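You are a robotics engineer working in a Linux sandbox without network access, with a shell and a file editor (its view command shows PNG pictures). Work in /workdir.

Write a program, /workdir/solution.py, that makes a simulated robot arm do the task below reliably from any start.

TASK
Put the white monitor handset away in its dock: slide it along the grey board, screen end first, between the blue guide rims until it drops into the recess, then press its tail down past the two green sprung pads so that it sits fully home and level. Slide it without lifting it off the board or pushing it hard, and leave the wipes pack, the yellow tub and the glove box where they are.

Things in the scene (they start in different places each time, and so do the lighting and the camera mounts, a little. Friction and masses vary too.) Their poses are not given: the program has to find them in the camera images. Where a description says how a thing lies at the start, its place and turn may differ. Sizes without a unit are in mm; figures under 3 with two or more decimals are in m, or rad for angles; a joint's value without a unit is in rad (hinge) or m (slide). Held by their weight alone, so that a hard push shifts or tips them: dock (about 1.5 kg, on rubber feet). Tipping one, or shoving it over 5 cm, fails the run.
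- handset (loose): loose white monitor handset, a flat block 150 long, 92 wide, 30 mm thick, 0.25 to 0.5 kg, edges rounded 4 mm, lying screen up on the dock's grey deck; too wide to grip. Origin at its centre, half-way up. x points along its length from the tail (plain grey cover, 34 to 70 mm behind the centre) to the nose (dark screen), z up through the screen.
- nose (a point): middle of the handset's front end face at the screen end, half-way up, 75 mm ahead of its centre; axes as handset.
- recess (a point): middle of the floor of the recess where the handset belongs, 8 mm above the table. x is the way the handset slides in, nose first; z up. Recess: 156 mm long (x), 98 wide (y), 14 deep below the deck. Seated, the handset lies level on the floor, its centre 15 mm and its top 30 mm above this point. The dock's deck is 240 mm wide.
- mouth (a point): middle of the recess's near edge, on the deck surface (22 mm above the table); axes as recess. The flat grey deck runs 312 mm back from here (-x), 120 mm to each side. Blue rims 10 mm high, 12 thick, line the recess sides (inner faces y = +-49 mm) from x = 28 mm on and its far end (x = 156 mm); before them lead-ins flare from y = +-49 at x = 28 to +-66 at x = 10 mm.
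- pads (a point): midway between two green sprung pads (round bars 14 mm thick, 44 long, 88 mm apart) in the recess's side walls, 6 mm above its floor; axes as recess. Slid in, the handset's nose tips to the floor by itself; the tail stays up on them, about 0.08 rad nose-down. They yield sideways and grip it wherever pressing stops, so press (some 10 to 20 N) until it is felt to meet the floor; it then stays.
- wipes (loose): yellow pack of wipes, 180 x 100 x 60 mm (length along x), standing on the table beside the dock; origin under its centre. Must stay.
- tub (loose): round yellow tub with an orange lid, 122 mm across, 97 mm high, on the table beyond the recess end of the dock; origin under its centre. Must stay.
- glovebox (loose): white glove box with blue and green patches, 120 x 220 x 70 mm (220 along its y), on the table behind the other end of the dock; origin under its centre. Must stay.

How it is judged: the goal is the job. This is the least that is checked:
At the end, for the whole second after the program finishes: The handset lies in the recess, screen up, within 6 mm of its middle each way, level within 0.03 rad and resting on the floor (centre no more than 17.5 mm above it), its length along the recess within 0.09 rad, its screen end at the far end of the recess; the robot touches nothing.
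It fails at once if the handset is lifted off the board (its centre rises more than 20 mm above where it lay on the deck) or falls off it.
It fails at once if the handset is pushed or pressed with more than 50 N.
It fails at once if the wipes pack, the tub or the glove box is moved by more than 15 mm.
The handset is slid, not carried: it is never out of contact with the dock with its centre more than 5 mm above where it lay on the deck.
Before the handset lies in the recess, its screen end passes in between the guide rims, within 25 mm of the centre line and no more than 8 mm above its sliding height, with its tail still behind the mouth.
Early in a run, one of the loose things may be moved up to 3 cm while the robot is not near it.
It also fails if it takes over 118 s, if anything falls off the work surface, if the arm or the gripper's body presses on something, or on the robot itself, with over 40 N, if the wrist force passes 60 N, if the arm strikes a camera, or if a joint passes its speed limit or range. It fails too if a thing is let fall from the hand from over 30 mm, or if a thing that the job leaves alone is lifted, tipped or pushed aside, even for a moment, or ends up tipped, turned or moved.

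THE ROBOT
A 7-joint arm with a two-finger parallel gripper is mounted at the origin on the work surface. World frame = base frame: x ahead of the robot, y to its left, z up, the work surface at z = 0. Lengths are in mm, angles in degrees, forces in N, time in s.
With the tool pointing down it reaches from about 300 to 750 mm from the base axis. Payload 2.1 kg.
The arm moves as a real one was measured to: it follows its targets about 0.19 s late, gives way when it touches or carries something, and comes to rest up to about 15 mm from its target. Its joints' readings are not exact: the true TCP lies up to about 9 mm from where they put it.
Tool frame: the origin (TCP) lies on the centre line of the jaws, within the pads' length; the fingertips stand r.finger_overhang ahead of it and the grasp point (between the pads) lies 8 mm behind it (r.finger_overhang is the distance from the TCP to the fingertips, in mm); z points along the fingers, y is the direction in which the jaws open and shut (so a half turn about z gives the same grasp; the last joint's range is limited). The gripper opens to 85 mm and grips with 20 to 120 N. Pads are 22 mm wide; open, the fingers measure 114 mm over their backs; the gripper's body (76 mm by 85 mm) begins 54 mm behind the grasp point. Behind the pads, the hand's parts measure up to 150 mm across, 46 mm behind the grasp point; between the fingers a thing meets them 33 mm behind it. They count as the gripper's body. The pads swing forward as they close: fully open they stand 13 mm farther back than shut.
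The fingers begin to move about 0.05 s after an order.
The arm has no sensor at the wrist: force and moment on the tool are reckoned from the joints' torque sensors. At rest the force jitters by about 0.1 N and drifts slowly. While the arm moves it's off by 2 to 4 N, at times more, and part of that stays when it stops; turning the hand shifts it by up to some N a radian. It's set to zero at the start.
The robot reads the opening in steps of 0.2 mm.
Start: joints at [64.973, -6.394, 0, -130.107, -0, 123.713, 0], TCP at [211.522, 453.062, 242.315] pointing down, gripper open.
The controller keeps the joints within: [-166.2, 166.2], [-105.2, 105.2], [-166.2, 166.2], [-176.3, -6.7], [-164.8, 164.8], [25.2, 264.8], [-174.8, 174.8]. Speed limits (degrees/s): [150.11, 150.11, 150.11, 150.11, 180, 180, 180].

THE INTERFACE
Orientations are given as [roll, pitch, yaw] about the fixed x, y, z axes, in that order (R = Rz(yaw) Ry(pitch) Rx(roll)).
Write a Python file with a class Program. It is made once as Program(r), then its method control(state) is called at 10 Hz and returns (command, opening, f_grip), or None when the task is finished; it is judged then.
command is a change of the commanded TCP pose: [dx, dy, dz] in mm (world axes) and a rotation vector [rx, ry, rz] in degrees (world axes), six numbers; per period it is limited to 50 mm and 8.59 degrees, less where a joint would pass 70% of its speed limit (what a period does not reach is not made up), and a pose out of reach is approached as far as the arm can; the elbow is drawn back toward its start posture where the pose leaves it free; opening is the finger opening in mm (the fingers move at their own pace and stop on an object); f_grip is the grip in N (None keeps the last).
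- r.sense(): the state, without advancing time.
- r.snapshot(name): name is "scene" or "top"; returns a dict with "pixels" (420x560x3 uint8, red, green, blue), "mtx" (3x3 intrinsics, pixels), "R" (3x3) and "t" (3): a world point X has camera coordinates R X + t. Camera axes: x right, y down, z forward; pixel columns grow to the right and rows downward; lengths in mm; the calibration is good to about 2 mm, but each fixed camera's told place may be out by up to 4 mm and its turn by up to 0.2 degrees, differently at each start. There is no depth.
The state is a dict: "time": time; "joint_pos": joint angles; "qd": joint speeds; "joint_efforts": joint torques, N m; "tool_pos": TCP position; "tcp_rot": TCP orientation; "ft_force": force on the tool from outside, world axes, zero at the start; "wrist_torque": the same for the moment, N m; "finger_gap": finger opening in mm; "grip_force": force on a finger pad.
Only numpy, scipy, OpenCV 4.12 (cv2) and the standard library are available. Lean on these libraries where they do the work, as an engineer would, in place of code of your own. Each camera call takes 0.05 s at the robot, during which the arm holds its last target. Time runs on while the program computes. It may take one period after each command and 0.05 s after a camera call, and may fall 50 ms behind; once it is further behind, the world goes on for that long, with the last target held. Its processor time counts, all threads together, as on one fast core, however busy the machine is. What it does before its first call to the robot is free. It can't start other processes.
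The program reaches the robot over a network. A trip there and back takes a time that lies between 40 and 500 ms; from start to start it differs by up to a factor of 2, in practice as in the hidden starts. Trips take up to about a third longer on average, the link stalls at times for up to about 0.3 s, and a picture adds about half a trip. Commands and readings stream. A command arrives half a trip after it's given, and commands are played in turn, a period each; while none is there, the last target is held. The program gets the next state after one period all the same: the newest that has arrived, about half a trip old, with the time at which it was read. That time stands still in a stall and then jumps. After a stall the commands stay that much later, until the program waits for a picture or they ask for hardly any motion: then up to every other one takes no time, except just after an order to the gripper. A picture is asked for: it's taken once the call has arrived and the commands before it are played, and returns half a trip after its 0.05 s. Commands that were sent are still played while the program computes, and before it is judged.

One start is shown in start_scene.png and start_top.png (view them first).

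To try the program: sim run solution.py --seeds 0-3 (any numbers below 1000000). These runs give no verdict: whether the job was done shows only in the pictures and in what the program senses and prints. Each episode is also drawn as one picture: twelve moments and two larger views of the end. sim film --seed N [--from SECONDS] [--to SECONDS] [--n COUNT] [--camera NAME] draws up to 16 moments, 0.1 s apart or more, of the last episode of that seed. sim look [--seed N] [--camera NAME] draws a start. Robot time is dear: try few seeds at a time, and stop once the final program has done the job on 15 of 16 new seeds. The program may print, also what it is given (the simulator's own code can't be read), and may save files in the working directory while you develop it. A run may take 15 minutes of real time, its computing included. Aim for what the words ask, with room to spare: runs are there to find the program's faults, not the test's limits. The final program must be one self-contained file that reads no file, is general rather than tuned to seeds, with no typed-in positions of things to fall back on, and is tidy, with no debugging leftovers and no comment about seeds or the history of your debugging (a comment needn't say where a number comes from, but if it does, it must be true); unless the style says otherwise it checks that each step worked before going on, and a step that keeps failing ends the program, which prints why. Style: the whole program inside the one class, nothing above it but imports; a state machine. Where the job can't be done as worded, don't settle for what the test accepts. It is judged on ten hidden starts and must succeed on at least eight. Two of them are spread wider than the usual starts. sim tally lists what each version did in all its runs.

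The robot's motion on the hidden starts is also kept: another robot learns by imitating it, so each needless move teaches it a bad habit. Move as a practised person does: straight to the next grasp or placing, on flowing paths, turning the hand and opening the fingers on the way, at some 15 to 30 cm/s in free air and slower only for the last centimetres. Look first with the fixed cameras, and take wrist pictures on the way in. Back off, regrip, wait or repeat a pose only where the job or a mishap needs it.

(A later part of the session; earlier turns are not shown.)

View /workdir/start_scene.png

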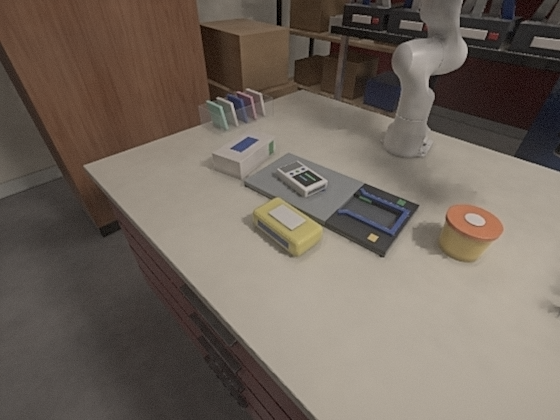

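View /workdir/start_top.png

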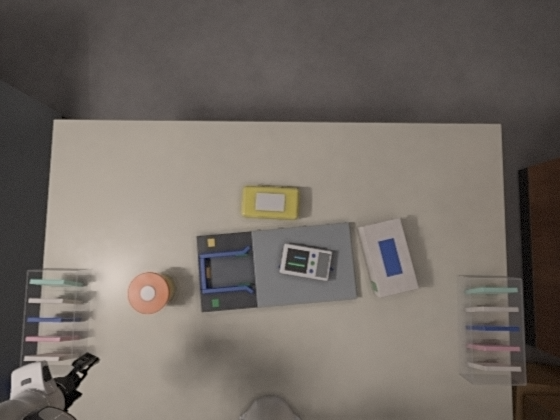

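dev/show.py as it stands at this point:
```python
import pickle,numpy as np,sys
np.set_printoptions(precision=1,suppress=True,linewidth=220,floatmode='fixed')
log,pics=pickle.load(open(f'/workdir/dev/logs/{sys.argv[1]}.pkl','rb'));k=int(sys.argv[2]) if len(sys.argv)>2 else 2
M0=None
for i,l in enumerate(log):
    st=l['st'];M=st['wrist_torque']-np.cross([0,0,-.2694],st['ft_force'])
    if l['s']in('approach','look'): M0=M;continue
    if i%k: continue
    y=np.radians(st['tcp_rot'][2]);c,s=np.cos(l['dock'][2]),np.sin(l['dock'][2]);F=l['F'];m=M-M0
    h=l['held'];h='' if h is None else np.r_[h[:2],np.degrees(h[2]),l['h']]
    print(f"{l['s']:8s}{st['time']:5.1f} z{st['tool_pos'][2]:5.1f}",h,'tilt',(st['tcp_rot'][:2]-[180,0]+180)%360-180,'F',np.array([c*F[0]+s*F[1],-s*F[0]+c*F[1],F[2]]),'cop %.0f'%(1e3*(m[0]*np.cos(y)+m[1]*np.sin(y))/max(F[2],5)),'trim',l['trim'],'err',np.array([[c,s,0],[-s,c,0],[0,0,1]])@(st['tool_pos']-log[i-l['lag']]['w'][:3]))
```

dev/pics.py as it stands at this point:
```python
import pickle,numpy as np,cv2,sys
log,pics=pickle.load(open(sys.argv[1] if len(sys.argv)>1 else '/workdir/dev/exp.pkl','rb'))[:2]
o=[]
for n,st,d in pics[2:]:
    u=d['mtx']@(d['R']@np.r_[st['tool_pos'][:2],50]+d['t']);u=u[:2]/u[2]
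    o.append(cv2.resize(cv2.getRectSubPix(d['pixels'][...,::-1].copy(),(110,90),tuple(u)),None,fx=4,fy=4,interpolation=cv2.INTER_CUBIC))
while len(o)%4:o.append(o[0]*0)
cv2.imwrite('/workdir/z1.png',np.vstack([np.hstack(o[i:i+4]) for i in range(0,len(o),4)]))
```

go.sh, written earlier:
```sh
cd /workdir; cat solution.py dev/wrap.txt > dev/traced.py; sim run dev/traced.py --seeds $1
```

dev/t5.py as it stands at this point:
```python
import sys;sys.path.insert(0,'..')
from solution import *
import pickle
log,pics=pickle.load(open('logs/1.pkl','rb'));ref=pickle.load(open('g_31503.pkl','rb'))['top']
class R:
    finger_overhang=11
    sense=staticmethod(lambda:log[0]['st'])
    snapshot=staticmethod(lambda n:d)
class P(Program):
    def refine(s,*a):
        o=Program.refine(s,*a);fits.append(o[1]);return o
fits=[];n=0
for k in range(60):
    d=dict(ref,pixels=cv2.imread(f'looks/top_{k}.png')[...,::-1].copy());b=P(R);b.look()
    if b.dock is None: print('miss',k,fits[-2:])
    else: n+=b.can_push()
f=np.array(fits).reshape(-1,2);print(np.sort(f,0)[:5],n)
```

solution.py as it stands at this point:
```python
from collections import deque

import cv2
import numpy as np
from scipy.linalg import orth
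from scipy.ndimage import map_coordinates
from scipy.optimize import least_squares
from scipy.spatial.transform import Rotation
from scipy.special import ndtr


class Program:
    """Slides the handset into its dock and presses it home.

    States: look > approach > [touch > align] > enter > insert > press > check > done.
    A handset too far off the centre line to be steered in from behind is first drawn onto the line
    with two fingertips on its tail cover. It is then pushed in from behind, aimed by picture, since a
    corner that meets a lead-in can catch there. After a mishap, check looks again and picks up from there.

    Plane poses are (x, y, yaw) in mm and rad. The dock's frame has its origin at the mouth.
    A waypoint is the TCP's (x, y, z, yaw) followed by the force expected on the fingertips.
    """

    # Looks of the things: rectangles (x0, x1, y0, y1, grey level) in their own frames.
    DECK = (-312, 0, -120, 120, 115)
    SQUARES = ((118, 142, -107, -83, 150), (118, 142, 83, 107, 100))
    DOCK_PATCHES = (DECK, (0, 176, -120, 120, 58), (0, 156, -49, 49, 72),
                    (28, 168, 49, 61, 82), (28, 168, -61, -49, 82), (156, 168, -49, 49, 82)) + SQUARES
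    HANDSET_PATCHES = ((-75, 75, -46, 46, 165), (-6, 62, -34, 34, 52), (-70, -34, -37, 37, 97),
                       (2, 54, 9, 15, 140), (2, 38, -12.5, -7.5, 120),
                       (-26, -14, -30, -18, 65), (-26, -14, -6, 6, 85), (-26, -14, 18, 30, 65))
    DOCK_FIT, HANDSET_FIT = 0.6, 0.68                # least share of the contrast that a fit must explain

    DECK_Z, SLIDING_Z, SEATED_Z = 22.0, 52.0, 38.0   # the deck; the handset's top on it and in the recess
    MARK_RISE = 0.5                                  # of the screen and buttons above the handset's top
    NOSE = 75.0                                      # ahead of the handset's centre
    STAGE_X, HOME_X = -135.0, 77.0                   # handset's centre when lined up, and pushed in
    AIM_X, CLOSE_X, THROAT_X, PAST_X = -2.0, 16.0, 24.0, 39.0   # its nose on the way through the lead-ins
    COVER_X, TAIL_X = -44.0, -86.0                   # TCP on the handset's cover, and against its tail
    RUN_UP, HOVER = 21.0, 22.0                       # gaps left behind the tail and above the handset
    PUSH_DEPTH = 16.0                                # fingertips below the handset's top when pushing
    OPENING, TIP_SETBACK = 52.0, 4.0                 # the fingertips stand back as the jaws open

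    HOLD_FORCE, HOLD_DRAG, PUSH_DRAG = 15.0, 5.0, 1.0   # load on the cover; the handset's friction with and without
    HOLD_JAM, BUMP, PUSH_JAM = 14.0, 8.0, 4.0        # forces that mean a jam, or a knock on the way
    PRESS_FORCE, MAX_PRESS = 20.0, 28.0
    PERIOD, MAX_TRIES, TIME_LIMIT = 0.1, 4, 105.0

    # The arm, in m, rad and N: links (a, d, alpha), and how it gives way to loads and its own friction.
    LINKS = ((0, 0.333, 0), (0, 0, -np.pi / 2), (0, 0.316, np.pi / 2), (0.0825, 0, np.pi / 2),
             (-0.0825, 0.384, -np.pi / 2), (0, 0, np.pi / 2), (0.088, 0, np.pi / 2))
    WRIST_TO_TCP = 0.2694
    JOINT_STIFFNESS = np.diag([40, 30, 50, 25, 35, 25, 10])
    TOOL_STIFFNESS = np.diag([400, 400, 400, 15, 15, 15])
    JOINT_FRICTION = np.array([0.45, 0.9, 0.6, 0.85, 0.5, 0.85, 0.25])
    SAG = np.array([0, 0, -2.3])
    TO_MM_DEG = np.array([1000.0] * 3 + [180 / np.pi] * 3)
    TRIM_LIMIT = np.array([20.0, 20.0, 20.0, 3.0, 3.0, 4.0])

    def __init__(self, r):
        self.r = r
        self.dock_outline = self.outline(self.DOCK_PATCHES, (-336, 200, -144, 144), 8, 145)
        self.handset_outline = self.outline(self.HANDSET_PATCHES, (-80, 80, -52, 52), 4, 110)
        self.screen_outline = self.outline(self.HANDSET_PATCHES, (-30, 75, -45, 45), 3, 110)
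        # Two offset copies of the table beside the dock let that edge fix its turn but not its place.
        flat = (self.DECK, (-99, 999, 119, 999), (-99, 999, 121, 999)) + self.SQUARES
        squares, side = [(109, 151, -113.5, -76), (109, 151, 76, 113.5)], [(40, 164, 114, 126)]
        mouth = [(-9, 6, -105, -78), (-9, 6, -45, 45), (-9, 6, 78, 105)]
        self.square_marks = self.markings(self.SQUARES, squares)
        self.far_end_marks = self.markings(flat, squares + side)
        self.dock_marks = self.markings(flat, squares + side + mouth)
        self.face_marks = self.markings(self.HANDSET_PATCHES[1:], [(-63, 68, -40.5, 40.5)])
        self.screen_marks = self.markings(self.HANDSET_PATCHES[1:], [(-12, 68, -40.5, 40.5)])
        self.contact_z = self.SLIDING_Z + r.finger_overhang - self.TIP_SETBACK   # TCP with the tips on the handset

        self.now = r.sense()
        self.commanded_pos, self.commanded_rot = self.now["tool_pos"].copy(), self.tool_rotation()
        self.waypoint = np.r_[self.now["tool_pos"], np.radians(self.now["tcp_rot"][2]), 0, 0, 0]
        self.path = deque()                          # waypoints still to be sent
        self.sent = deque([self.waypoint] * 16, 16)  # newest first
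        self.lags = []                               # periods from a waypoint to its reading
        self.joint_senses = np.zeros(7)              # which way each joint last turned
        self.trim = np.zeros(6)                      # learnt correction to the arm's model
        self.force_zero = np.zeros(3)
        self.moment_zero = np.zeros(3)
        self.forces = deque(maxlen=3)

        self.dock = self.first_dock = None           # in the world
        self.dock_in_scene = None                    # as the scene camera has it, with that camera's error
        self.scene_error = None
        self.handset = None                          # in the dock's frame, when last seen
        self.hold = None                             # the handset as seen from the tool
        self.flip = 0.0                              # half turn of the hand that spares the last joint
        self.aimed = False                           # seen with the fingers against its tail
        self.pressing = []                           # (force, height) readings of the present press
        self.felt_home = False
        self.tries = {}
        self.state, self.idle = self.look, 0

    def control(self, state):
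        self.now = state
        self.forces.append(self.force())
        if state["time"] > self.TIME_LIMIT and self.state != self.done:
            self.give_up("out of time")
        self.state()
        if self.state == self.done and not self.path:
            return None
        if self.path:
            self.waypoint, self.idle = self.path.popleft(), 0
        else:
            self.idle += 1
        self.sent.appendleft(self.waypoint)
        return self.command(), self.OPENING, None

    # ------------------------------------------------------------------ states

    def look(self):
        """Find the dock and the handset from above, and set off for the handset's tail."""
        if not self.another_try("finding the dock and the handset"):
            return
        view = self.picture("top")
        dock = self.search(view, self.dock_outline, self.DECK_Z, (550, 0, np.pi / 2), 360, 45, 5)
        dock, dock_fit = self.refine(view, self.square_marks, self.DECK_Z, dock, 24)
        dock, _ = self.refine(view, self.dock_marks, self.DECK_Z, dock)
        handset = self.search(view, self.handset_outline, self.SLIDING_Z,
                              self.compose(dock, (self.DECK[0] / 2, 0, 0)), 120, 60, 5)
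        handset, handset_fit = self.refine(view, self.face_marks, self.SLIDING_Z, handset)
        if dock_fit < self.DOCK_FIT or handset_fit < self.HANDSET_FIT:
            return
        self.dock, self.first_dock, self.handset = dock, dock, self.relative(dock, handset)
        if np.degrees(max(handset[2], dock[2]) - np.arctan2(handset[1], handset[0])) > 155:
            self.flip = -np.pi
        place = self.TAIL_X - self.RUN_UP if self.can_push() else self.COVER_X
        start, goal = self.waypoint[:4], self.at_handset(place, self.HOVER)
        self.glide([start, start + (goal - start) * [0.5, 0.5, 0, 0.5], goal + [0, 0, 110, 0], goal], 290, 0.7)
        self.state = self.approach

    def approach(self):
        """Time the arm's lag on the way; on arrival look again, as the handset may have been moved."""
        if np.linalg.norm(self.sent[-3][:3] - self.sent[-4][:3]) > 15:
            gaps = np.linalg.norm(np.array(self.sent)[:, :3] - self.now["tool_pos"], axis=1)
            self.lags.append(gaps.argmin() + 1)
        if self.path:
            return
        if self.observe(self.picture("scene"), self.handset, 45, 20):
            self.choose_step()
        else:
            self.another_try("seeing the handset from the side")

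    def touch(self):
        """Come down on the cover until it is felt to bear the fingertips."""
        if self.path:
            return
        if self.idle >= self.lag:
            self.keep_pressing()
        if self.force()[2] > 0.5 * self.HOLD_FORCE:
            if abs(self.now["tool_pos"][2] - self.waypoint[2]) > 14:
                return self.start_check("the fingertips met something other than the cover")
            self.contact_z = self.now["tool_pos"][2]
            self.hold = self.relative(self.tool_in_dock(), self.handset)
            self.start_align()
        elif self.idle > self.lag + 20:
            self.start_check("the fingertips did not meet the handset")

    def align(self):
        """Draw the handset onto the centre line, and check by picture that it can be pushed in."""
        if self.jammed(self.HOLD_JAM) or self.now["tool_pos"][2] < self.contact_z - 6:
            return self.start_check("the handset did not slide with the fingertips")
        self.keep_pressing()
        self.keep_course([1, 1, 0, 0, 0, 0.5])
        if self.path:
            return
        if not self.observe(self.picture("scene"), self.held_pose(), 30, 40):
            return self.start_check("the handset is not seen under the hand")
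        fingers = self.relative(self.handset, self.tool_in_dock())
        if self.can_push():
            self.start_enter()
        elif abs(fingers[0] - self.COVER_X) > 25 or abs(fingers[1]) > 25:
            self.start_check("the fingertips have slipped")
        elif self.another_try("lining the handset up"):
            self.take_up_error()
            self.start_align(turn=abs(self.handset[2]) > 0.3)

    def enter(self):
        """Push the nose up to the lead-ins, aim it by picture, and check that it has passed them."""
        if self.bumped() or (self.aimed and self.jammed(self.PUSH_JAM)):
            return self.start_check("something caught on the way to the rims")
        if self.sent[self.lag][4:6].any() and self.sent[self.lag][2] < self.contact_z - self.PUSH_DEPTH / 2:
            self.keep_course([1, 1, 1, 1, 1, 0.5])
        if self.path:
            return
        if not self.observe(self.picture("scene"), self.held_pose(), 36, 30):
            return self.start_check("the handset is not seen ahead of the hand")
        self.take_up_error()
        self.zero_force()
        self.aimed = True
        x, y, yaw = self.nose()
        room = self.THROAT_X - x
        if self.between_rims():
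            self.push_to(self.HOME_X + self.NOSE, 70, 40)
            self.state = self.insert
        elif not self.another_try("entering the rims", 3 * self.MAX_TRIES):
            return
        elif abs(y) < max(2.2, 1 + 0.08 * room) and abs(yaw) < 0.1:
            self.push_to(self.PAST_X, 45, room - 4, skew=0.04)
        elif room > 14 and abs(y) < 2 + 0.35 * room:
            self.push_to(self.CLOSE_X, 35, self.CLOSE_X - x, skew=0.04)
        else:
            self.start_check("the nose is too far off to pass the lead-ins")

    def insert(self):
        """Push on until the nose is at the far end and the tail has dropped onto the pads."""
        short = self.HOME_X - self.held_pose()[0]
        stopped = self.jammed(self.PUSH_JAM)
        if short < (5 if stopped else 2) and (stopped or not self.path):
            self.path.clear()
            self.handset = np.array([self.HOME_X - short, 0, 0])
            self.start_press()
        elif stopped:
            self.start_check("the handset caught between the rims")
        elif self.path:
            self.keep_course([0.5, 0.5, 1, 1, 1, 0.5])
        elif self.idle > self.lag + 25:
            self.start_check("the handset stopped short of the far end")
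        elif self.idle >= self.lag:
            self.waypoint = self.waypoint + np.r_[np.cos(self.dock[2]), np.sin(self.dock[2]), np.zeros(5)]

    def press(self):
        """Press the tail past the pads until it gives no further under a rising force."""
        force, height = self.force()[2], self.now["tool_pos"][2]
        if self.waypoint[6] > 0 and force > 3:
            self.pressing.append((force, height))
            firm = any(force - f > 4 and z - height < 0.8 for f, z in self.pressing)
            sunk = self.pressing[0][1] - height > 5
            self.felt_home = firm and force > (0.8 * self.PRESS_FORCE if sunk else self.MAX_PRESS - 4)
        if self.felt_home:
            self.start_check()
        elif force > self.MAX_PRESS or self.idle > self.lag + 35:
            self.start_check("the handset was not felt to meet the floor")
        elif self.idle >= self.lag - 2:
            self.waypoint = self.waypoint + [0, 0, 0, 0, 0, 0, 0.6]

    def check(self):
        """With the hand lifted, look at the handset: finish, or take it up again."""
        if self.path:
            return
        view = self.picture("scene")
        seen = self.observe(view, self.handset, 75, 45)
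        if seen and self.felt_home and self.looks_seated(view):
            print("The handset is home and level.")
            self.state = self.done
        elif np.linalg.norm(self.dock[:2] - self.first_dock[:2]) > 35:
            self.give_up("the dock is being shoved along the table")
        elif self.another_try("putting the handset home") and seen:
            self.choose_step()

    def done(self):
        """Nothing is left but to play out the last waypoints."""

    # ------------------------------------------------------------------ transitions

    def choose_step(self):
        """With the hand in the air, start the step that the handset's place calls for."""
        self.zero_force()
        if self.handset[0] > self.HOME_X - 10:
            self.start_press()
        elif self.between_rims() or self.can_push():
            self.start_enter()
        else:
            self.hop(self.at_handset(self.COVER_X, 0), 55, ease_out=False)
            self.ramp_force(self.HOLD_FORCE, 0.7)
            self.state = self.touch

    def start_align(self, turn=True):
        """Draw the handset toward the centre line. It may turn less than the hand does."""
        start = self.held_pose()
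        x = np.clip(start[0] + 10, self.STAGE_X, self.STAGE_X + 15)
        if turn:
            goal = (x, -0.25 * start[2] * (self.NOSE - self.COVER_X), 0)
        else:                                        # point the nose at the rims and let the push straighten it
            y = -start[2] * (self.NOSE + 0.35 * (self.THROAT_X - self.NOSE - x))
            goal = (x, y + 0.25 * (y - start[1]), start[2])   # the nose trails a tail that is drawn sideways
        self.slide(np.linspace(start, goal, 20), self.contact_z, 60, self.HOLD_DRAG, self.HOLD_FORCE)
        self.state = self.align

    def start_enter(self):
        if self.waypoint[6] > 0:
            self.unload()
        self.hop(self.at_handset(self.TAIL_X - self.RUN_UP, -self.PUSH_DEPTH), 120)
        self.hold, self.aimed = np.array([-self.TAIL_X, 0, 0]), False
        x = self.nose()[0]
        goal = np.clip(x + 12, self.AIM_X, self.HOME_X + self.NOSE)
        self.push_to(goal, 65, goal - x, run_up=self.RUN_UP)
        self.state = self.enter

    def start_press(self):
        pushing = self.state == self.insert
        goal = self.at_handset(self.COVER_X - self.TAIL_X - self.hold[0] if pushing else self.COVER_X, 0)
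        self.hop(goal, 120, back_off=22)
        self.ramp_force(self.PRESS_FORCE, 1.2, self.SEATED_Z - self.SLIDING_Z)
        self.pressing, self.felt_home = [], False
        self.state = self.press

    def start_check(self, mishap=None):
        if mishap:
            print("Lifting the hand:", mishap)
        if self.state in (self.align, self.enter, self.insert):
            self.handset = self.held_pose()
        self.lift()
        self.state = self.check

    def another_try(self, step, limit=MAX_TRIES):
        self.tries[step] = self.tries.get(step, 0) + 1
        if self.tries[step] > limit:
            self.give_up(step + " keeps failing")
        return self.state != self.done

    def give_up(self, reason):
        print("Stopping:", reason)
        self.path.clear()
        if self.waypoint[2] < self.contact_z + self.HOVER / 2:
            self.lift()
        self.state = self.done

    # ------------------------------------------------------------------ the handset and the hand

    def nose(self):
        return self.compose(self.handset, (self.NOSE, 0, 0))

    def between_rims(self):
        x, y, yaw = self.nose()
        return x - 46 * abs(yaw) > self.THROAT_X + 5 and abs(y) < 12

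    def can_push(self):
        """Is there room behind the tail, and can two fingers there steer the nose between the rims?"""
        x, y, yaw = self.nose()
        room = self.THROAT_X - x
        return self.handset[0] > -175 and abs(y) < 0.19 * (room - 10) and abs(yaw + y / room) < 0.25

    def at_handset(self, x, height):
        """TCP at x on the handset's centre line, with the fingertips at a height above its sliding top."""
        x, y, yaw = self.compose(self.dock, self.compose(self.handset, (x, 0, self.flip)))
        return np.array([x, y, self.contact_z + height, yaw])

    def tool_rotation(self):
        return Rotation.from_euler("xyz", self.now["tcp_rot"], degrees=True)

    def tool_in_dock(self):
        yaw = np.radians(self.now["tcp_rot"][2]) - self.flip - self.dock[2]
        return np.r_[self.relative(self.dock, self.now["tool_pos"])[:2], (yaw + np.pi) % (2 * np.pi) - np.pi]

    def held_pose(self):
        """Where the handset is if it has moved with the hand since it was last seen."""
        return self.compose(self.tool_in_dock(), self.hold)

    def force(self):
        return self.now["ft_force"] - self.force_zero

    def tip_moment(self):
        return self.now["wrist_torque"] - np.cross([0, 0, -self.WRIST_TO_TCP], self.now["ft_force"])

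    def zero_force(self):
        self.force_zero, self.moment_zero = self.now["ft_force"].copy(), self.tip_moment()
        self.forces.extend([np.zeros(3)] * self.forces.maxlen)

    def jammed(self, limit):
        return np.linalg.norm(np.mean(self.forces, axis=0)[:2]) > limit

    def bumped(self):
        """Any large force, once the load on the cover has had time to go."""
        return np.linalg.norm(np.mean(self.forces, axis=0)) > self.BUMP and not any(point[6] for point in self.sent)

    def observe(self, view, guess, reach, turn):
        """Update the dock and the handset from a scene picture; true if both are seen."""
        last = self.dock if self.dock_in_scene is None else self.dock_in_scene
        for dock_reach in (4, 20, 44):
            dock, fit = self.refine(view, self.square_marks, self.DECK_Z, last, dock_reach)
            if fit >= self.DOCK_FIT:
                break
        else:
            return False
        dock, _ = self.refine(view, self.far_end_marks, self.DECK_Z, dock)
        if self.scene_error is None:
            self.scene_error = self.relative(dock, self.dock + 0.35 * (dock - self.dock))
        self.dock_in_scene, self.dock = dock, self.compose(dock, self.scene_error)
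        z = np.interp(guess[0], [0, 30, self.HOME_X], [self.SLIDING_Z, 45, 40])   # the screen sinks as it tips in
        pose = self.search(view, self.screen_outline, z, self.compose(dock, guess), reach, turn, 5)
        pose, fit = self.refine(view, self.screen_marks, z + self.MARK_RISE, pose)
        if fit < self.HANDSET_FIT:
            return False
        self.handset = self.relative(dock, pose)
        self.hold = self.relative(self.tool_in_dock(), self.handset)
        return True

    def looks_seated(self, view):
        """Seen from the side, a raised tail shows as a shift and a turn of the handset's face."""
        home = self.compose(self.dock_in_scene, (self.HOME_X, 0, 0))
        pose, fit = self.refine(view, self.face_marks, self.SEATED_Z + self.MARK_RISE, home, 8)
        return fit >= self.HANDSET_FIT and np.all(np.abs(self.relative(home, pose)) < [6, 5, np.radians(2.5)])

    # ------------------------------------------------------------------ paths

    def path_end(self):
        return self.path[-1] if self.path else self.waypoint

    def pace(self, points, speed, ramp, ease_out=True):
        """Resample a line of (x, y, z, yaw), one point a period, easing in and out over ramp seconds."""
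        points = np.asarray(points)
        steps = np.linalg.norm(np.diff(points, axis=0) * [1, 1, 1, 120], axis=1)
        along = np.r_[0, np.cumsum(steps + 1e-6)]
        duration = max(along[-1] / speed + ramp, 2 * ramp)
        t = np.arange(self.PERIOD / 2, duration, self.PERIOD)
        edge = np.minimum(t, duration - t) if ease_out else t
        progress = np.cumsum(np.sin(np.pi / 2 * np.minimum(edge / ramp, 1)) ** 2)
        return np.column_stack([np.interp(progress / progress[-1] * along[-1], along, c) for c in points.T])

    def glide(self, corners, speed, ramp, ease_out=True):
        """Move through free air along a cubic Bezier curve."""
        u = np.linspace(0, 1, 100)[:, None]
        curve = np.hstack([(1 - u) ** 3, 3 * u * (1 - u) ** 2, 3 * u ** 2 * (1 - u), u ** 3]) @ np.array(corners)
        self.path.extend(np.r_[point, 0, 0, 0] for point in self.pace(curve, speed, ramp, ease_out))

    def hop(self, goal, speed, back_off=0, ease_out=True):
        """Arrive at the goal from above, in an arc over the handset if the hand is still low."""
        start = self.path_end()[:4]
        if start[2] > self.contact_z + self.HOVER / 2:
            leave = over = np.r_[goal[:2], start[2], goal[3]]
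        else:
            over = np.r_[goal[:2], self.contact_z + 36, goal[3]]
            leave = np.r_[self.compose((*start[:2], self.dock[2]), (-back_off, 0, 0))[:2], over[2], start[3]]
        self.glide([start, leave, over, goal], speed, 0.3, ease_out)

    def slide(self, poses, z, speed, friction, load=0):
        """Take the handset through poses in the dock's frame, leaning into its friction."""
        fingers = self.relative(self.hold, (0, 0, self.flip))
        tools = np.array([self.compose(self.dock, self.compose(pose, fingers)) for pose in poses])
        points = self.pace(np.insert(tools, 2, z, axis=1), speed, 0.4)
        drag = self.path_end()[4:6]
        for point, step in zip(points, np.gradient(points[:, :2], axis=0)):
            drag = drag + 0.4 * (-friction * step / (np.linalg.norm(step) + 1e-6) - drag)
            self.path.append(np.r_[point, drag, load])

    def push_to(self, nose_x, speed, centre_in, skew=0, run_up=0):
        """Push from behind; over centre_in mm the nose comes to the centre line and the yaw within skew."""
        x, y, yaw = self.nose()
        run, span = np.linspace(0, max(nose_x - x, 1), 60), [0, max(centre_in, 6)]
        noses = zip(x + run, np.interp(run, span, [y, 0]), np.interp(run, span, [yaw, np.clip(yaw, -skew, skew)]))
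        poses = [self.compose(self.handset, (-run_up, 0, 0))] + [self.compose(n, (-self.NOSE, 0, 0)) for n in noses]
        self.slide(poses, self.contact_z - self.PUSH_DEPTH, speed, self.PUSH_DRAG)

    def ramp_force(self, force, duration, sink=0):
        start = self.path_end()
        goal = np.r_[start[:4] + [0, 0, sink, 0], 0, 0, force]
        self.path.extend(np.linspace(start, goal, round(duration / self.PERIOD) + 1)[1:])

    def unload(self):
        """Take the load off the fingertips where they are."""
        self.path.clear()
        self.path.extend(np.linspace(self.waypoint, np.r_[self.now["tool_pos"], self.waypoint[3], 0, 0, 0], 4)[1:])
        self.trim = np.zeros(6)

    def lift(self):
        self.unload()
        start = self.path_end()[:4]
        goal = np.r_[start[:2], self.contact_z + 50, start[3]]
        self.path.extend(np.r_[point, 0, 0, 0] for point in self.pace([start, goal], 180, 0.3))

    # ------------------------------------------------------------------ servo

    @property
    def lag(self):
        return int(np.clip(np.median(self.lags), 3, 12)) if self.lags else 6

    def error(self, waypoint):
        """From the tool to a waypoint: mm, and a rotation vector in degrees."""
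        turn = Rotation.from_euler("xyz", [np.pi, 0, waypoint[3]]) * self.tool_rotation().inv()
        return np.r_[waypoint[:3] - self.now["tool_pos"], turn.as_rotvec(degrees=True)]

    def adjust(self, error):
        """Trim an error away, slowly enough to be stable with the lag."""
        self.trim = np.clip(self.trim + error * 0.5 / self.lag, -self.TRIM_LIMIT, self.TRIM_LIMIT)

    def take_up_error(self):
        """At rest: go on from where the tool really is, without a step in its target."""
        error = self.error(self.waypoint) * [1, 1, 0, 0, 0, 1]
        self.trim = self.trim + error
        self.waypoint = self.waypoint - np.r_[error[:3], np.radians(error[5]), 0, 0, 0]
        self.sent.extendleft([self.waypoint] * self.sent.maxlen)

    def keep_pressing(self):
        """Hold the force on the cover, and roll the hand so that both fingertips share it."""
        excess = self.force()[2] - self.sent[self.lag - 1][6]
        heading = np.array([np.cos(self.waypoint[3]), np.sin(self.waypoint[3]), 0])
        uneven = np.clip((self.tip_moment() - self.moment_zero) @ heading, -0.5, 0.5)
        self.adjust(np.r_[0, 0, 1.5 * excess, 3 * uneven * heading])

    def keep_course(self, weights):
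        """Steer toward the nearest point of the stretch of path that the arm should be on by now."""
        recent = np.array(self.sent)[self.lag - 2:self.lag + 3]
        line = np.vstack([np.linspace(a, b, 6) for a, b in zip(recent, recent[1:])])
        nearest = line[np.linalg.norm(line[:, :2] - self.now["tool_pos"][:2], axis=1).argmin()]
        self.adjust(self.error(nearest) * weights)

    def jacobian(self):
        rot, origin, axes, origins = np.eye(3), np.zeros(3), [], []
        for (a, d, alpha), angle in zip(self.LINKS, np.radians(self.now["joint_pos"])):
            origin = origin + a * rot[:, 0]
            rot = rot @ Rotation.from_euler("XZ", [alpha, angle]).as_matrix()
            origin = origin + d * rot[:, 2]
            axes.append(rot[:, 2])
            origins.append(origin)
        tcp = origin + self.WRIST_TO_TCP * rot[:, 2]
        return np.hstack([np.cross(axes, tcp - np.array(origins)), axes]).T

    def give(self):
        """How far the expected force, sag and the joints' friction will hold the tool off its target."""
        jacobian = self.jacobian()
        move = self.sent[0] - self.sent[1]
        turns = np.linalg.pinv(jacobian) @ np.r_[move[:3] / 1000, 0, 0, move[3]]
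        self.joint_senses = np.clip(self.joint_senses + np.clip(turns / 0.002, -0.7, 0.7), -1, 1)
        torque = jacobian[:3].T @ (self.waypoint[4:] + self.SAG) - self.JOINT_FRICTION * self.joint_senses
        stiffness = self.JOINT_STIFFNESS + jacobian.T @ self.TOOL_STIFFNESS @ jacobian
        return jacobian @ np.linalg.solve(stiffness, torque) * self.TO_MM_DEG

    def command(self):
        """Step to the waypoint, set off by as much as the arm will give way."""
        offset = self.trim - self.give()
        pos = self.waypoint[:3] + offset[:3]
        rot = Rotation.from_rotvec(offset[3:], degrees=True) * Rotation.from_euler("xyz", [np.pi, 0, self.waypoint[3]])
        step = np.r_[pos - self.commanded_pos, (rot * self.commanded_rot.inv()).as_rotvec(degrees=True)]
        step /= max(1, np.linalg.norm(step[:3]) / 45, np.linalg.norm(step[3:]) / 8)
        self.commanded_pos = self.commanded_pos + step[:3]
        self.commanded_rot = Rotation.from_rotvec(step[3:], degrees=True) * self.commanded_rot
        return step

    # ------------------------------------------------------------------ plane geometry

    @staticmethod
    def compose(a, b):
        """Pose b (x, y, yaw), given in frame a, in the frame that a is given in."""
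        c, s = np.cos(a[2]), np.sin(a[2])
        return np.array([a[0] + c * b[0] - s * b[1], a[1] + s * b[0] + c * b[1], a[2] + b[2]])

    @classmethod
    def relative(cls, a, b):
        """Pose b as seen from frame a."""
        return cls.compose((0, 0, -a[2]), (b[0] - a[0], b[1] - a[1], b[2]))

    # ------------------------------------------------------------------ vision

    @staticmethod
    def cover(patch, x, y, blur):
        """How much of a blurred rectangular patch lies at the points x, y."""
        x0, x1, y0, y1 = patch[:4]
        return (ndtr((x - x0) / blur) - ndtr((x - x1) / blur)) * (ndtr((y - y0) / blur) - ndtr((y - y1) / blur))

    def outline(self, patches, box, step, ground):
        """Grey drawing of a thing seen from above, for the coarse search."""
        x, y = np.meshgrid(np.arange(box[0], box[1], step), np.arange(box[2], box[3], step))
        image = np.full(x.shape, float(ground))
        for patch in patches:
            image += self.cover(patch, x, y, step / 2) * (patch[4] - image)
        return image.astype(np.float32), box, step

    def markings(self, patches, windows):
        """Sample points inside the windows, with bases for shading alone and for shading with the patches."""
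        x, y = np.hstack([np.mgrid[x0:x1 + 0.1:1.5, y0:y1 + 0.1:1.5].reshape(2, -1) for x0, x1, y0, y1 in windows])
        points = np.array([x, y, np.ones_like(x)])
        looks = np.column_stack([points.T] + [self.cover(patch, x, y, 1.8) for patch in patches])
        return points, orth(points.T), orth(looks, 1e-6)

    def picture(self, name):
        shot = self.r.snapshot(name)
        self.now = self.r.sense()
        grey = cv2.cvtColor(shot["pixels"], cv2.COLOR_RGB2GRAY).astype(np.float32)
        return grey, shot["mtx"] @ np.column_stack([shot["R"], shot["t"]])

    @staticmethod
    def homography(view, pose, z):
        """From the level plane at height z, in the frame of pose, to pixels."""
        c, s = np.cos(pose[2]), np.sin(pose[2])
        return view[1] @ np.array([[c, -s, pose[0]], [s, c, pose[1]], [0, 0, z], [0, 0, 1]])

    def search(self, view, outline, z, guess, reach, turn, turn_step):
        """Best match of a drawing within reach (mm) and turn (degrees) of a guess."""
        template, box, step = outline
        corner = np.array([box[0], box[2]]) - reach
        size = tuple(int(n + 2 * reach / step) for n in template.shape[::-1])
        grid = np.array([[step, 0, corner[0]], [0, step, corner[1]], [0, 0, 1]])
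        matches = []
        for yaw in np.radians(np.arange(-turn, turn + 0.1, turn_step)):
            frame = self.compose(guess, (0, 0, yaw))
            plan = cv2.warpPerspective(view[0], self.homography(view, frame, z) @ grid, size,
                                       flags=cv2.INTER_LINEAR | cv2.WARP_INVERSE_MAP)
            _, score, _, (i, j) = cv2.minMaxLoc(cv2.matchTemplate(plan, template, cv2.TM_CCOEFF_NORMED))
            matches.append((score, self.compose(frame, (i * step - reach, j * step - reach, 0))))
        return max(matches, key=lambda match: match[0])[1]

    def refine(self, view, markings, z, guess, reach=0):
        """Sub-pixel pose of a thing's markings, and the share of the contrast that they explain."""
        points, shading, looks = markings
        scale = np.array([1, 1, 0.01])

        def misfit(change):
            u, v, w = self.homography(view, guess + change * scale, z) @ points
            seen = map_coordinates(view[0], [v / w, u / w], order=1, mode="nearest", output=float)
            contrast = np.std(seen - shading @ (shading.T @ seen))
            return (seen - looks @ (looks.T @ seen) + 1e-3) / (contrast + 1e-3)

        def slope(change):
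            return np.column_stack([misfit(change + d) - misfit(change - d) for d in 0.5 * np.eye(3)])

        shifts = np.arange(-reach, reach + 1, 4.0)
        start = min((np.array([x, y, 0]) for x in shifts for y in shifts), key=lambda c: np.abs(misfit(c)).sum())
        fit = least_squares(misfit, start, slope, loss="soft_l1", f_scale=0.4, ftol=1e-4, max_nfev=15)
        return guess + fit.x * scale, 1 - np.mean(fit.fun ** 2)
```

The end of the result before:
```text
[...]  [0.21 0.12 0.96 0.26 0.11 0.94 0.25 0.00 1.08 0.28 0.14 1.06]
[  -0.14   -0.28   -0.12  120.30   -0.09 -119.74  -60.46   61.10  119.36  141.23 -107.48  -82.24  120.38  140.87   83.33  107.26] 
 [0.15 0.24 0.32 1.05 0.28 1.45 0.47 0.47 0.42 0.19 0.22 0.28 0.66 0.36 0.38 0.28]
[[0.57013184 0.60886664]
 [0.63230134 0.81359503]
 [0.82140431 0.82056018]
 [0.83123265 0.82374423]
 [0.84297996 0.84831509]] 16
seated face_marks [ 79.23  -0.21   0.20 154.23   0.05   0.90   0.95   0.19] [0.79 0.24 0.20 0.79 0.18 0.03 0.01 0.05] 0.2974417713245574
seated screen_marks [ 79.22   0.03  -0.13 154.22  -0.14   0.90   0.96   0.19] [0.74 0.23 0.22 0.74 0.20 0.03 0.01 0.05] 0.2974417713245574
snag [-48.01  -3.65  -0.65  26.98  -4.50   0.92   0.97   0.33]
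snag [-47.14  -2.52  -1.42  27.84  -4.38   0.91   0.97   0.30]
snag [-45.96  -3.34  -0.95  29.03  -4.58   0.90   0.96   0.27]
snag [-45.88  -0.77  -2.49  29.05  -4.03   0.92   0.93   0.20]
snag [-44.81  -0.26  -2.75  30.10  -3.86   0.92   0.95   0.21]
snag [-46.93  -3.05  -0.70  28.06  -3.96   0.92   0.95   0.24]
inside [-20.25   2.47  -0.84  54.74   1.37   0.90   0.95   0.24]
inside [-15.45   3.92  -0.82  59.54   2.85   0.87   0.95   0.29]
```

```bash
cd /workdir/dev; python3 - <<'E'
s=open('../solution.py').read()
def rep(a,b):
    global s
    assert s.count(a)==1,(s.count(a),a)
    s=s.replace(a,b)
def between(a,b,new):
    global s
    i=s.index(a);j=s.index(b,i);s=s[:i]+new+s[j:]
rep("DOCK_FIT, HANDSET_FIT = 0.6, 0.68                #","GOOD_FIT = 0.6                                   #")
rep("dock_fit < self.DOCK_FIT or handset_fit < self.HANDSET_FIT","min(dock_fit, handset_fit) < self.GOOD_FIT")
s=s.replace("DOCK_FIT","GOOD_FIT").replace("HANDSET_FIT","GOOD_FIT")
between("    STAGE_X, HOME_X","    RUN_UP, HOVER","""    STAGE_X, HOME_X = (-165.0, -148.0), 79.0         # range for its centre when lined up; its place pushed in
    THROAT_X = 27.0                                  # where the lead-ins meet the rims
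    AIM_X, CLOSE_X, LAST_X, PAST_X = -28.0, 4.0, 20.0, 42.0   # places of the nose at which it may be looked at
    HOLD_X, COVER_X, TAIL_X = -28.0, -46.0, -86.0    # TCP along the handset to draw, press and push it
""")
rep("place = self.TAIL_X - self.RUN_UP if self.can_push() else self.COVER_X","place = self.TAIL_X - self.RUN_UP if self.can_push() else self.HOLD_X")
rep("abs(fingers[0] - self.COVER_X) > 25","abs(fingers[0] - self.HOLD_X) > 25")
rep("self.hop(self.at_handset(self.COVER_X, 0), 55","self.hop(self.at_handset(self.HOLD_X, 0), 55")
rep("abs(self.handset[2]) > 0.3)","abs(self.handset[2]) > 0.35)")
rep('elif self.another_try("lining the handset up"):','elif self.another_try("lining the handset up", 2 * self.MAX_TRIES):')
between("    def start_align(self","    def start_press(self)",'''    def start_align(self, turn=True):
        """Draw the handset toward the centre line, allowing for it turning less than the hand does."""
        start = self.held_pose()
        x = np.clip(start[0], *self.STAGE_X)
        y = -start[2] * (self.NOSE + 0.3 * (self.THROAT_X - self.NOSE - x))   # points the nose at the rims as it lies
        goal = (x, 0.3 * y, 0) if turn else (x, y + 0.15 * (y - start[1]), start[2])
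        self.slide(np.linspace(start, goal, 20), self.contact_z, 60, self.HOLD_DRAG, self.HOLD_FORCE)
        self.state = self.align

    def start_enter(self):
        if self.waypoint[6] > 0:
            self.unload()
        self.hop(self.at_handset(self.TAIL_X - self.RUN_UP, -self.PUSH_DEPTH), 120)
        self.hold, self.aimed = np.array([-self.TAIL_X, 0, 0]), False
        x = self.nose()[0]
        goal = np.clip(x + 18, self.AIM_X, self.HOME_X + self.NOSE)
        self.push_to(goal, 70, max(goal, self.CLOSE_X - 15) - x, run_up=self.RUN_UP)
        self.state = self.enter

''')
between("        elif abs(y) < max(2.2","        else:\n            self.start_check(\"the nose is too far","""        elif abs(y) < max(2.6, 0.09 * room) and abs(yaw) < 0.09:
            self.push_to(self.PAST_X, 55, 0.75 * room, skew=0.03)
        elif x < self.CLOSE_X - 12:
            self.push_to(self.CLOSE_X, 45, self.CLOSE_X - x, skew=0.03)
        elif x < self.LAST_X - 8 and abs(y) < 8:
            self.push_to(self.LAST_X, 25, self.LAST_X - x, skew=0.06)
""")
rep("return x - 46 * abs(yaw) > self.THROAT_X + 5 and","return x - 46 * abs(yaw) > self.THROAT_X + 4 and")
rep("return self.handset[0] > -175 and abs(y) < 0.19 * (room - 10) and abs(yaw + y / room) < 0.25",
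    "tail = self.compose(self.handset, (-self.NOSE, 0, 0))\n        return tail[0] > -250 and abs(tail[1]) < 70 and abs(y) < 0.2 * (room - 25) and abs(yaw + y / room) < 0.27")
rep("with two fingertips on its tail cover.","with two fingertips on its top.")
rep('"""Come down on the cover until it is felt to bear the fingertips."""','"""Come down on the handset until it is felt to bear the fingertips."""')
rep("something other than the cover","something other than the handset")
rep("# load on the cover; the handset's friction with and without","# load on the handset; its friction with and without")
rep("once the load on the cover has","once the load on the handset has")
rep("Hold the force on the cover,","Hold the force on the handset,")
open('../solution.py','w').write(s)
E
sed -i 's/reshape(-1,2)/reshape(-1,3)/' t5.py; OMP_NUM_THREADS=1 python3 t5.py
```

```text
[[0.81359503 0.57013184 0.96175011]
 [0.84297996 0.60886664 0.96239834]
 [0.86128133 0.63230134 0.96296315]
 [0.86635596 0.82056018 0.96441003]
 [0.86661092 0.82140431 0.96544581]] 19
```

```bash
cd /workdir/dev; sh go.sh 100-103,105,3 | sed 's/| dock.*nose/nose/' | grep -v drawn
```

```text
seed 100: ran (19.05 s, 0.13 s of it while the program computed)
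  peaks (forces smoothed over 0.04 s; joint_speed as a share of its limit): {'wrist_N': 22.0, 'joint_speed': 0.38}
  printed:
      t=0.2 look handset [-134.     8.8] 16.0 0.99 nose [-61.9  29.5] 
      t=3.7 approach handset [-136.3    7. ] 16.5 0.89 nose [-64.4  28.3] 
      t=6.4 align handset [-146.3   -5.4] 9.7 0.89 nose [-72.4   7.3] expected [-143.8  -10.9] 0.8
      t=9.8 enter handset [-104.5    0.6] 2.4 0.94 nose [-29.5   3.7] expected [-102.8   -0.6] 2.4
      t=11.8 enter handset [-32.7  -0.4] 1.7 0.94 nose [42.3  1.8] expected [-32.5  -1.8] 2.0
      pressed z=-14.2 F=[-4.6  1.2 18.6] lag=5
      t=17.7 check handset [80.7 -2.1] -0.2 0.95 nose [155.7  -2.4] expected [120.    4.6] -0.3
      t=17.7 check handset [79.1 -0.6] 0.5 0.94 nose [154.1   0. ] expected [80.7 -2.1] -0.2
    The handset is home and level.
      log /workdir/dev/logs/18.pkl
seed 101: ran (19.57 s, 0.05 s of it while the program computed)
  peaks (forces smoothed over 0.04 s; joint_speed as a share of its limit): {'wrist_N': 21.82, 'joint_speed': 0.41}
  printed:
      t=0.2 look handset [-174.3   29.8] -5.5 0.98 nose [-99.6  22.6] 
      t=4.0 approach handset [-173.6   30.3] -5.2 0.78 nose [-98.9  23.6] 
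      t=6.7 align handset [-164.5    2.4] 1.9 0.73 nose [-89.6   4.9] expected [-161.7   -2.9] -0.3
      t=10.2 enter handset [-95.6  -4.4] 0.3 0.89 nose [-20.6  -4. ] expected [-100.5    1. ] 0.5
      t=12.0 enter handset [-36.1   0.4] -0.0 0.9 nose [38.9  0.4] expected [-34.6  -0.3] 0.3
      pressed z=-14.4 F=[-4.2  1.1 18.6] lag=5
      t=18.2 check handset [81.2 -3. ] 0.3 0.94 nose [156.2  -2.6] expected [118.5  -2.4] -0.5
      t=18.2 check handset [80.1 -0.6] 0.0 0.94 nose [155.1  -0.5] expected [81.2 -3. ] 0.3
    The handset is home and level.
      log /workdir/dev/logs/20.pkl
seed 102: ran (17.02 s, 0.1 s of it while the program computed)
  peaks (forces smoothed over 0.04 s; joint_speed as a share of its limit): {'wrist_N': 26.21, 'joint_speed': 0.35}
  printed:
      t=0.2 look handset [-151.2   -2.3] 2.7 0.98 nose [-76.3   1.2] 
      t=4.3 approach handset [-149.5   -2.7] 2.8 0.94 nose [-74.6   0.9] 
      t=6.7 enter handset [-94.2   1.6] 0.6 0.94 nose [-19.2   2.4] expected [-101.8   -0.2] 0.8
      t=8.5 enter handset [-33.9  -0. ] 0.7 0.94 nose [41.1  0.8] expected [-33.   -0.9] 0.6
      pressed z=-14.4 F=[-8.   2.2 24.3] lag=5
      t=15.6 check handset [82.2 -1.9] -0.2 0.97 nose [157.2  -2.1] expected [121.5   6.9] 0.0
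      t=15.6 check handset [80.8  0. ] 0.2 0.97 nose [155.8   0.3] expected [82.2 -1.9] -0.2
    The handset is home and level.
      log /workdir/dev/logs/17.pkl
seed 103: ran (19.91 s)
  peaks (forces smoothed over 0.04 s; joint_speed as a share of its limit): {'wrist_N': 19.7, 'joint_speed': 0.32}
  printed:
      t=0.3 look handset [-141.2  -27.9] 6.5 0.99 nose [-66.7 -19.4] 
      t=4.2 approach handset [-141.4  -26.7] 6.2 0.95 nose [-66.8 -18.6] 
      t=6.9 align handset [-148.4   -9.8] 1.0 0.87 nose [-73.4  -8.5] expected [-149.7   -8.9] -0.5
      t=10.3 enter handset [-90.6  -1.3] -0.2 0.95 nose [-15.6  -1.5] expected [-100.6   -3. ] 0.3
      t=12.1 enter handset [-36.5   0.9] -0.3 0.96 nose [38.5  0.5] expected [-34.    0.4] -0.1
      pressed z=-14.7 F=[-4.9  1.4 16.9] lag=5
      t=18.5 check handset [80.4 -2. ] -0.2 0.96 nose [155.4  -2.3] expected [119.1   6.9] -0.7
      t=18.5 check handset [79.4 -0.2] 0.3 0.97 nose [154.4   0.2] expected [80.4 -2. ] -0.2
    The handset is home and level.
      log /workdir/dev/logs/19.pkl
seed 105: ran (17.39 s, 0.22 s of it while the program computed)
  peaks (forces smoothed over 0.04 s; joint_speed as a share of its limit): {'wrist_N': 20.97, 'joint_speed': 0.3}
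  printed:
      t=0.3 look handset [-168.5  -19.3] 1.5 0.99 nose [-93.6 -17.3] 
      t=4.4 approach handset [-171.4  -20.9] 1.6 0.95 nose [-96.5 -18.8] 
      t=7.3 enter handset [-96.7  -4. ] 0.3 0.95 nose [-21.7  -3.7] expected [-101.7   -3.9] 0.3
      t=9.4 enter handset [-30.8   1.7] 0.1 0.94 nose [44.2  1.8] expected [-33.3   0.3] 0.3
      pressed z=-14.0 F=[-5.1  0.5 17.7] lag=6
      t=16.0 check handset [80.2 -2. ] 0.1 0.94 nose [155.2  -1.9] expected [120.6   4.6] -0.0
      t=16.0 check handset [79.  -0.4] 0.3 0.93 nose [154.    0.1] expected [80.2 -2. ] 0.1
    The handset is home and level.
      log /workdir/dev/logs/21.pkl
seed 3: ran (20.14 s)
  peaks (forces smoothed over 0.04 s; joint_speed as a share of its limit): {'wrist_N': 21.27, 'joint_speed': 0.37}
  printed:
      t=0.3 look handset [-187.5   -3.8] -13.7 0.99 nose [-114.6  -21.6] 
      t=4.1 approach handset [-187.    -4.1] -13.8 0.95 nose [-114.2  -22. ] 
      t=6.9 align handset [-168.1   -0.1] -1.8 0.93 nose [-93.1  -2.4] expected [-165.    2.] -1.0
      t=10.6 enter handset [-99.1   1.2] -1.3 0.94 nose [-24.2  -0.4] expected [-100.     0.3] -0.4
      t=12.6 enter handset [-32.4   2.6] -0.7 0.95 nose [42.6  1.7] expected [-33.6   2.1] -1.3
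      pressed z=-14.4 F=[-3.2  1.3 16.9] lag=6
      t=18.7 check handset [80.4 -2.2] -0.4 0.96 nose [155.4  -2.8] expected [116.5   3.3] -0.5
      t=18.7 check handset [79.2  0.1] -0.1 0.96 nose [154.2  -0.1] expected [80.4 -2.2] -0.4
    The handset is home and level.
      log /workdir/dev/logs/22.pkl
6 run
```

```bash
cd /workdir/dev; python3 - <<'E'
import pickle,numpy as np
for f in range(17,23):
    log,_=pickle.load(open(f'logs/{f}.pkl','rb'));D=[l['dock'] for l in log if l['s'] not in('look','approach')]
    ins=[l for l in log if l['s']=='insert'];en=[l for l in log if l['s']=='enter' and l['w'][2]<50]
    print(f,'dock moved',np.round(D[-1][:2]-D[0][:2],1),'max F insert',max(np.linalg.norm(l['F'][:2]) for l in ins).round(1),'enter',max(np.linalg.norm(l['F']) for l in en).round(1),'min z',min(l['h'] for l in ins+en).round(1),max(l['h'] for l in ins).round(1))
E
python3 show.py 17 2 | tail -32 | cut -c1-110; python3 pics.py logs/20.pkl
```

View /workdir/z1.png

```text
17 dock moved [ 0.6 -0.1] max F insert 1.7 enter 3.7 min z -19.7 -14.3
18 dock moved [ 0. -0.] max F insert 1.8 enter 2.7 min z -19.3 -11.5
19 dock moved [0.  0.2] max F insert 1.4 enter 2.0 min z -19.4 -15.2
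20 dock moved [-0.3  0.2] max F insert 1.8 enter 3.0 min z -19.3 -14.8
21 dock moved [ 0.1 -0. ] max F insert 1.8 enter 3.0 min z -19.9 -12.7
22 dock moved [ 0.3 -0. ] max F insert 2.6 enter 2.7 min z -19.2 -13.8
insert    8.9 z 43.6 [-33.6   0.0   0.6 -15.4] tilt [-0.2 -0.2] F [-0.4  0.2  0.3] cop 11 trim [-1.4 -1.1  1.1
insert    9.1 z 43.6 [-31.0   0.1   0.5 -15.4] tilt [-0.1 -0.1] F [-0.7  0.1  0.1] cop 24 trim [-1.3 -1.1  1.0
insert    9.3 z 43.6 [-21.6  -0.1   0.3 -15.4] tilt [-0.1 -0.1] F [-0.8  0.3  0.9] cop 15 trim [-1.3 -1.1  0.9
insert    9.5 z 43.6 [ -5.7  -0.5   0.2 -15.4] tilt [-0.1 -0.1] F [-0.6  0.7  0.4] cop -7 trim [-1.4 -1.1  0.7
insert    9.7 z 44.0 [  9.1  -0.6   0.1 -15.0] tilt [-0.1 -0.1] F [0.4 1.1 2.3] cop -18 trim [-1.4 -1.1  0.6 -
insert    9.9 z 44.7 [ 23.0  -0.8  -0.0 -14.3] tilt [-0.1 -0.1] F [ 0.7  0.3 -0.9] cop 1 trim [-1.5 -1.1  0.3 
insert   10.1 z 43.1 [ 37.1  -0.8  -0.1 -15.9] tilt [-0.1 -0.1] F [ 1.1  0.3 -0.6] cop -13 trim [-1.6 -1.1  0.
insert   10.3 z 42.0 [ 50.9  -0.6  -0.1 -17.0] tilt [-0.0 -0.1] F [ 0.5  1.3 -0.6] cop -54 trim [-1.6 -1.0  0.
insert   10.5 z 41.4 [ 65.3   0.0  -0.0 -17.6] tilt [ 0.1 -0.1] F [ 0.2 -0.3 -0.3] cop 35 trim [-1.6 -1.0  0.5
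press    10.7 z 41.4 [ 77.7   0.8   0.1 -17.6] tilt [ 0.1 -0.1] F [0.2 1.4 0.2] cop -18 trim [-1.6 -1.0  0.5 -
press    10.9 z 42.1 [ 79.6   1.0   0.0 -16.9] tilt [ 0.1 -0.0] F [ 1.0 -0.1 -0.9] cop 20 trim [-1.6 -1.0  0.5
press    11.1 z 42.3 [ 79.6   0.9   0.0 -16.7] tilt [ 0.1 -0.0] F [ 1.4  0.6 -0.9] cop 7 trim [-1.6 -1.0  0.5 
press    11.3 z 48.9 [ 78.7   0.0  -0.1 -10.1] tilt [-0.1 -0.1] F [ 1.7  0.7 -0.5] cop -2 trim [-1.6 -1.0  0.5
press    11.5 z 70.7 [78.7  0.3 -0.1 11.7] tilt [ 0.0 -0.2] F [ 1.5  0.4 -1.0] cop 10 trim [-1.6 -1.0  0.5 -0.
press    11.7 z 87.3 [94.5 -1.6 -0.1 28.3] tilt [-0.4 -0.3] F [0.9 0.8 1.9] cop -16 trim [-1.6 -1.0  0.5 -0.2 
press    11.7 z 87.3 [97.5 -1.4 -0.1 28.3] tilt [-0.4 -0.3] F [1.0 0.3 2.2] cop 11 trim [-1.6 -1.0  0.5 -0.2  
press    12.1 z 60.3 [120.9   7.1   0.0   1.3] tilt [ 0.3 -0.2] F [1.4 0.8 0.2] cop -8 trim [-1.6 -1.0  0.5 -0
press    12.3 z 56.3 [120.9   7.4   0.0  -2.7] tilt [ 0.4 -0.2] F [1.6 0.2 0.6] cop 21 trim [-1.6 -1.0  0.5 -0
press    12.5 z 54.2 [120.9   7.4   0.0  -4.8] tilt [ 0.4 -0.2] F [1.4 1.4 2.7] cop -40 trim [-1.6 -1.0  0.5 -
press    12.7 z 49.2 [120.8   7.7   0.0  -9.8] tilt [ 0.4 -0.2] F [1.0 0.3 2.8] cop -21 trim [-1.6 -1.0  0.5 -
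press    12.9 z 45.2 [120.7   8.1   0.0 -13.8] tilt [ 0.5 -0.2] F [1.3 4.2 9.2] cop -49 trim [-1.6 -1.0  0.5 -
press    13.1 z 45.0 [120.7   8.1   0.0 -14.0] tilt [ 0.5 -0.2] F [ 1.3  4.7 13.3] cop -42 trim [-1.6 -1.0  0.
press    13.3 z 44.9 [120.7   8.1   0.0 -14.1] tilt [ 0.5 -0.2] F [ 1.3  6.4 18.2] cop -39 trim [-1.6 -1.0  0.
press    13.5 z 44.8 [120.7   8.2   0.0 -14.2] tilt [ 0.5 -0.2] F [ 1.4  7.2 20.8] cop -37 trim [-1.6 -1.0  0.
press    13.7 z 44.7 [120.7   8.2   0.0 -14.3] tilt [ 0.5 -0.2] F [ 1.4  7.4 21.2] cop -37 trim [-1.6 -1.0  0.
press    13.9 z 44.7 [120.7   8.2   0.0 -14.3] tilt [ 0.5 -0.2] F [ 1.5  7.7 22.5] cop -36 trim [-1.6 -1.0  0.
press    14.1 z 44.7 [120.7   8.2   0.0 -14.3] tilt [ 0.5 -0.2] F [ 1.5  8.0 23.7] cop -37 trim [-1.6 -1.0  0.
check    14.3 z 44.6 [120.7   8.2   0.0 -14.4] tilt [ 0.5 -0.2] F [ 1.5  8.3 24.8] cop -36 trim [0.0 0.0 0.0 0
check    14.5 z 44.6 [120.7   8.2   0.0 -14.4] tilt [ 0.5 -0.2] F [ 1.5  8.6 26.0] cop -35 trim [0.0 0.0 0.0 0
check    14.7 z 45.0 [120.7   8.0   0.0 -14.0] tilt [ 0.3 -0.2] F [ 2.1  4.8 10.7] cop -38 trim [0.0 0.0 0.0 0
check    14.9 z 45.4 [120.9   8.4   0.0 -13.6] tilt [-0.0 -0.2] F [1.1 1.5 0.2] cop -39 trim [0.0 0.0 0.0 0.0 
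check    15.1 z 52.1 [121.3   7.2   0.1  -6.9] tilt [-0.2 -0.2] F [ 2.9  0.4 -1.8] cop 7 trim [0.0 0.0 0.0 0.0
```

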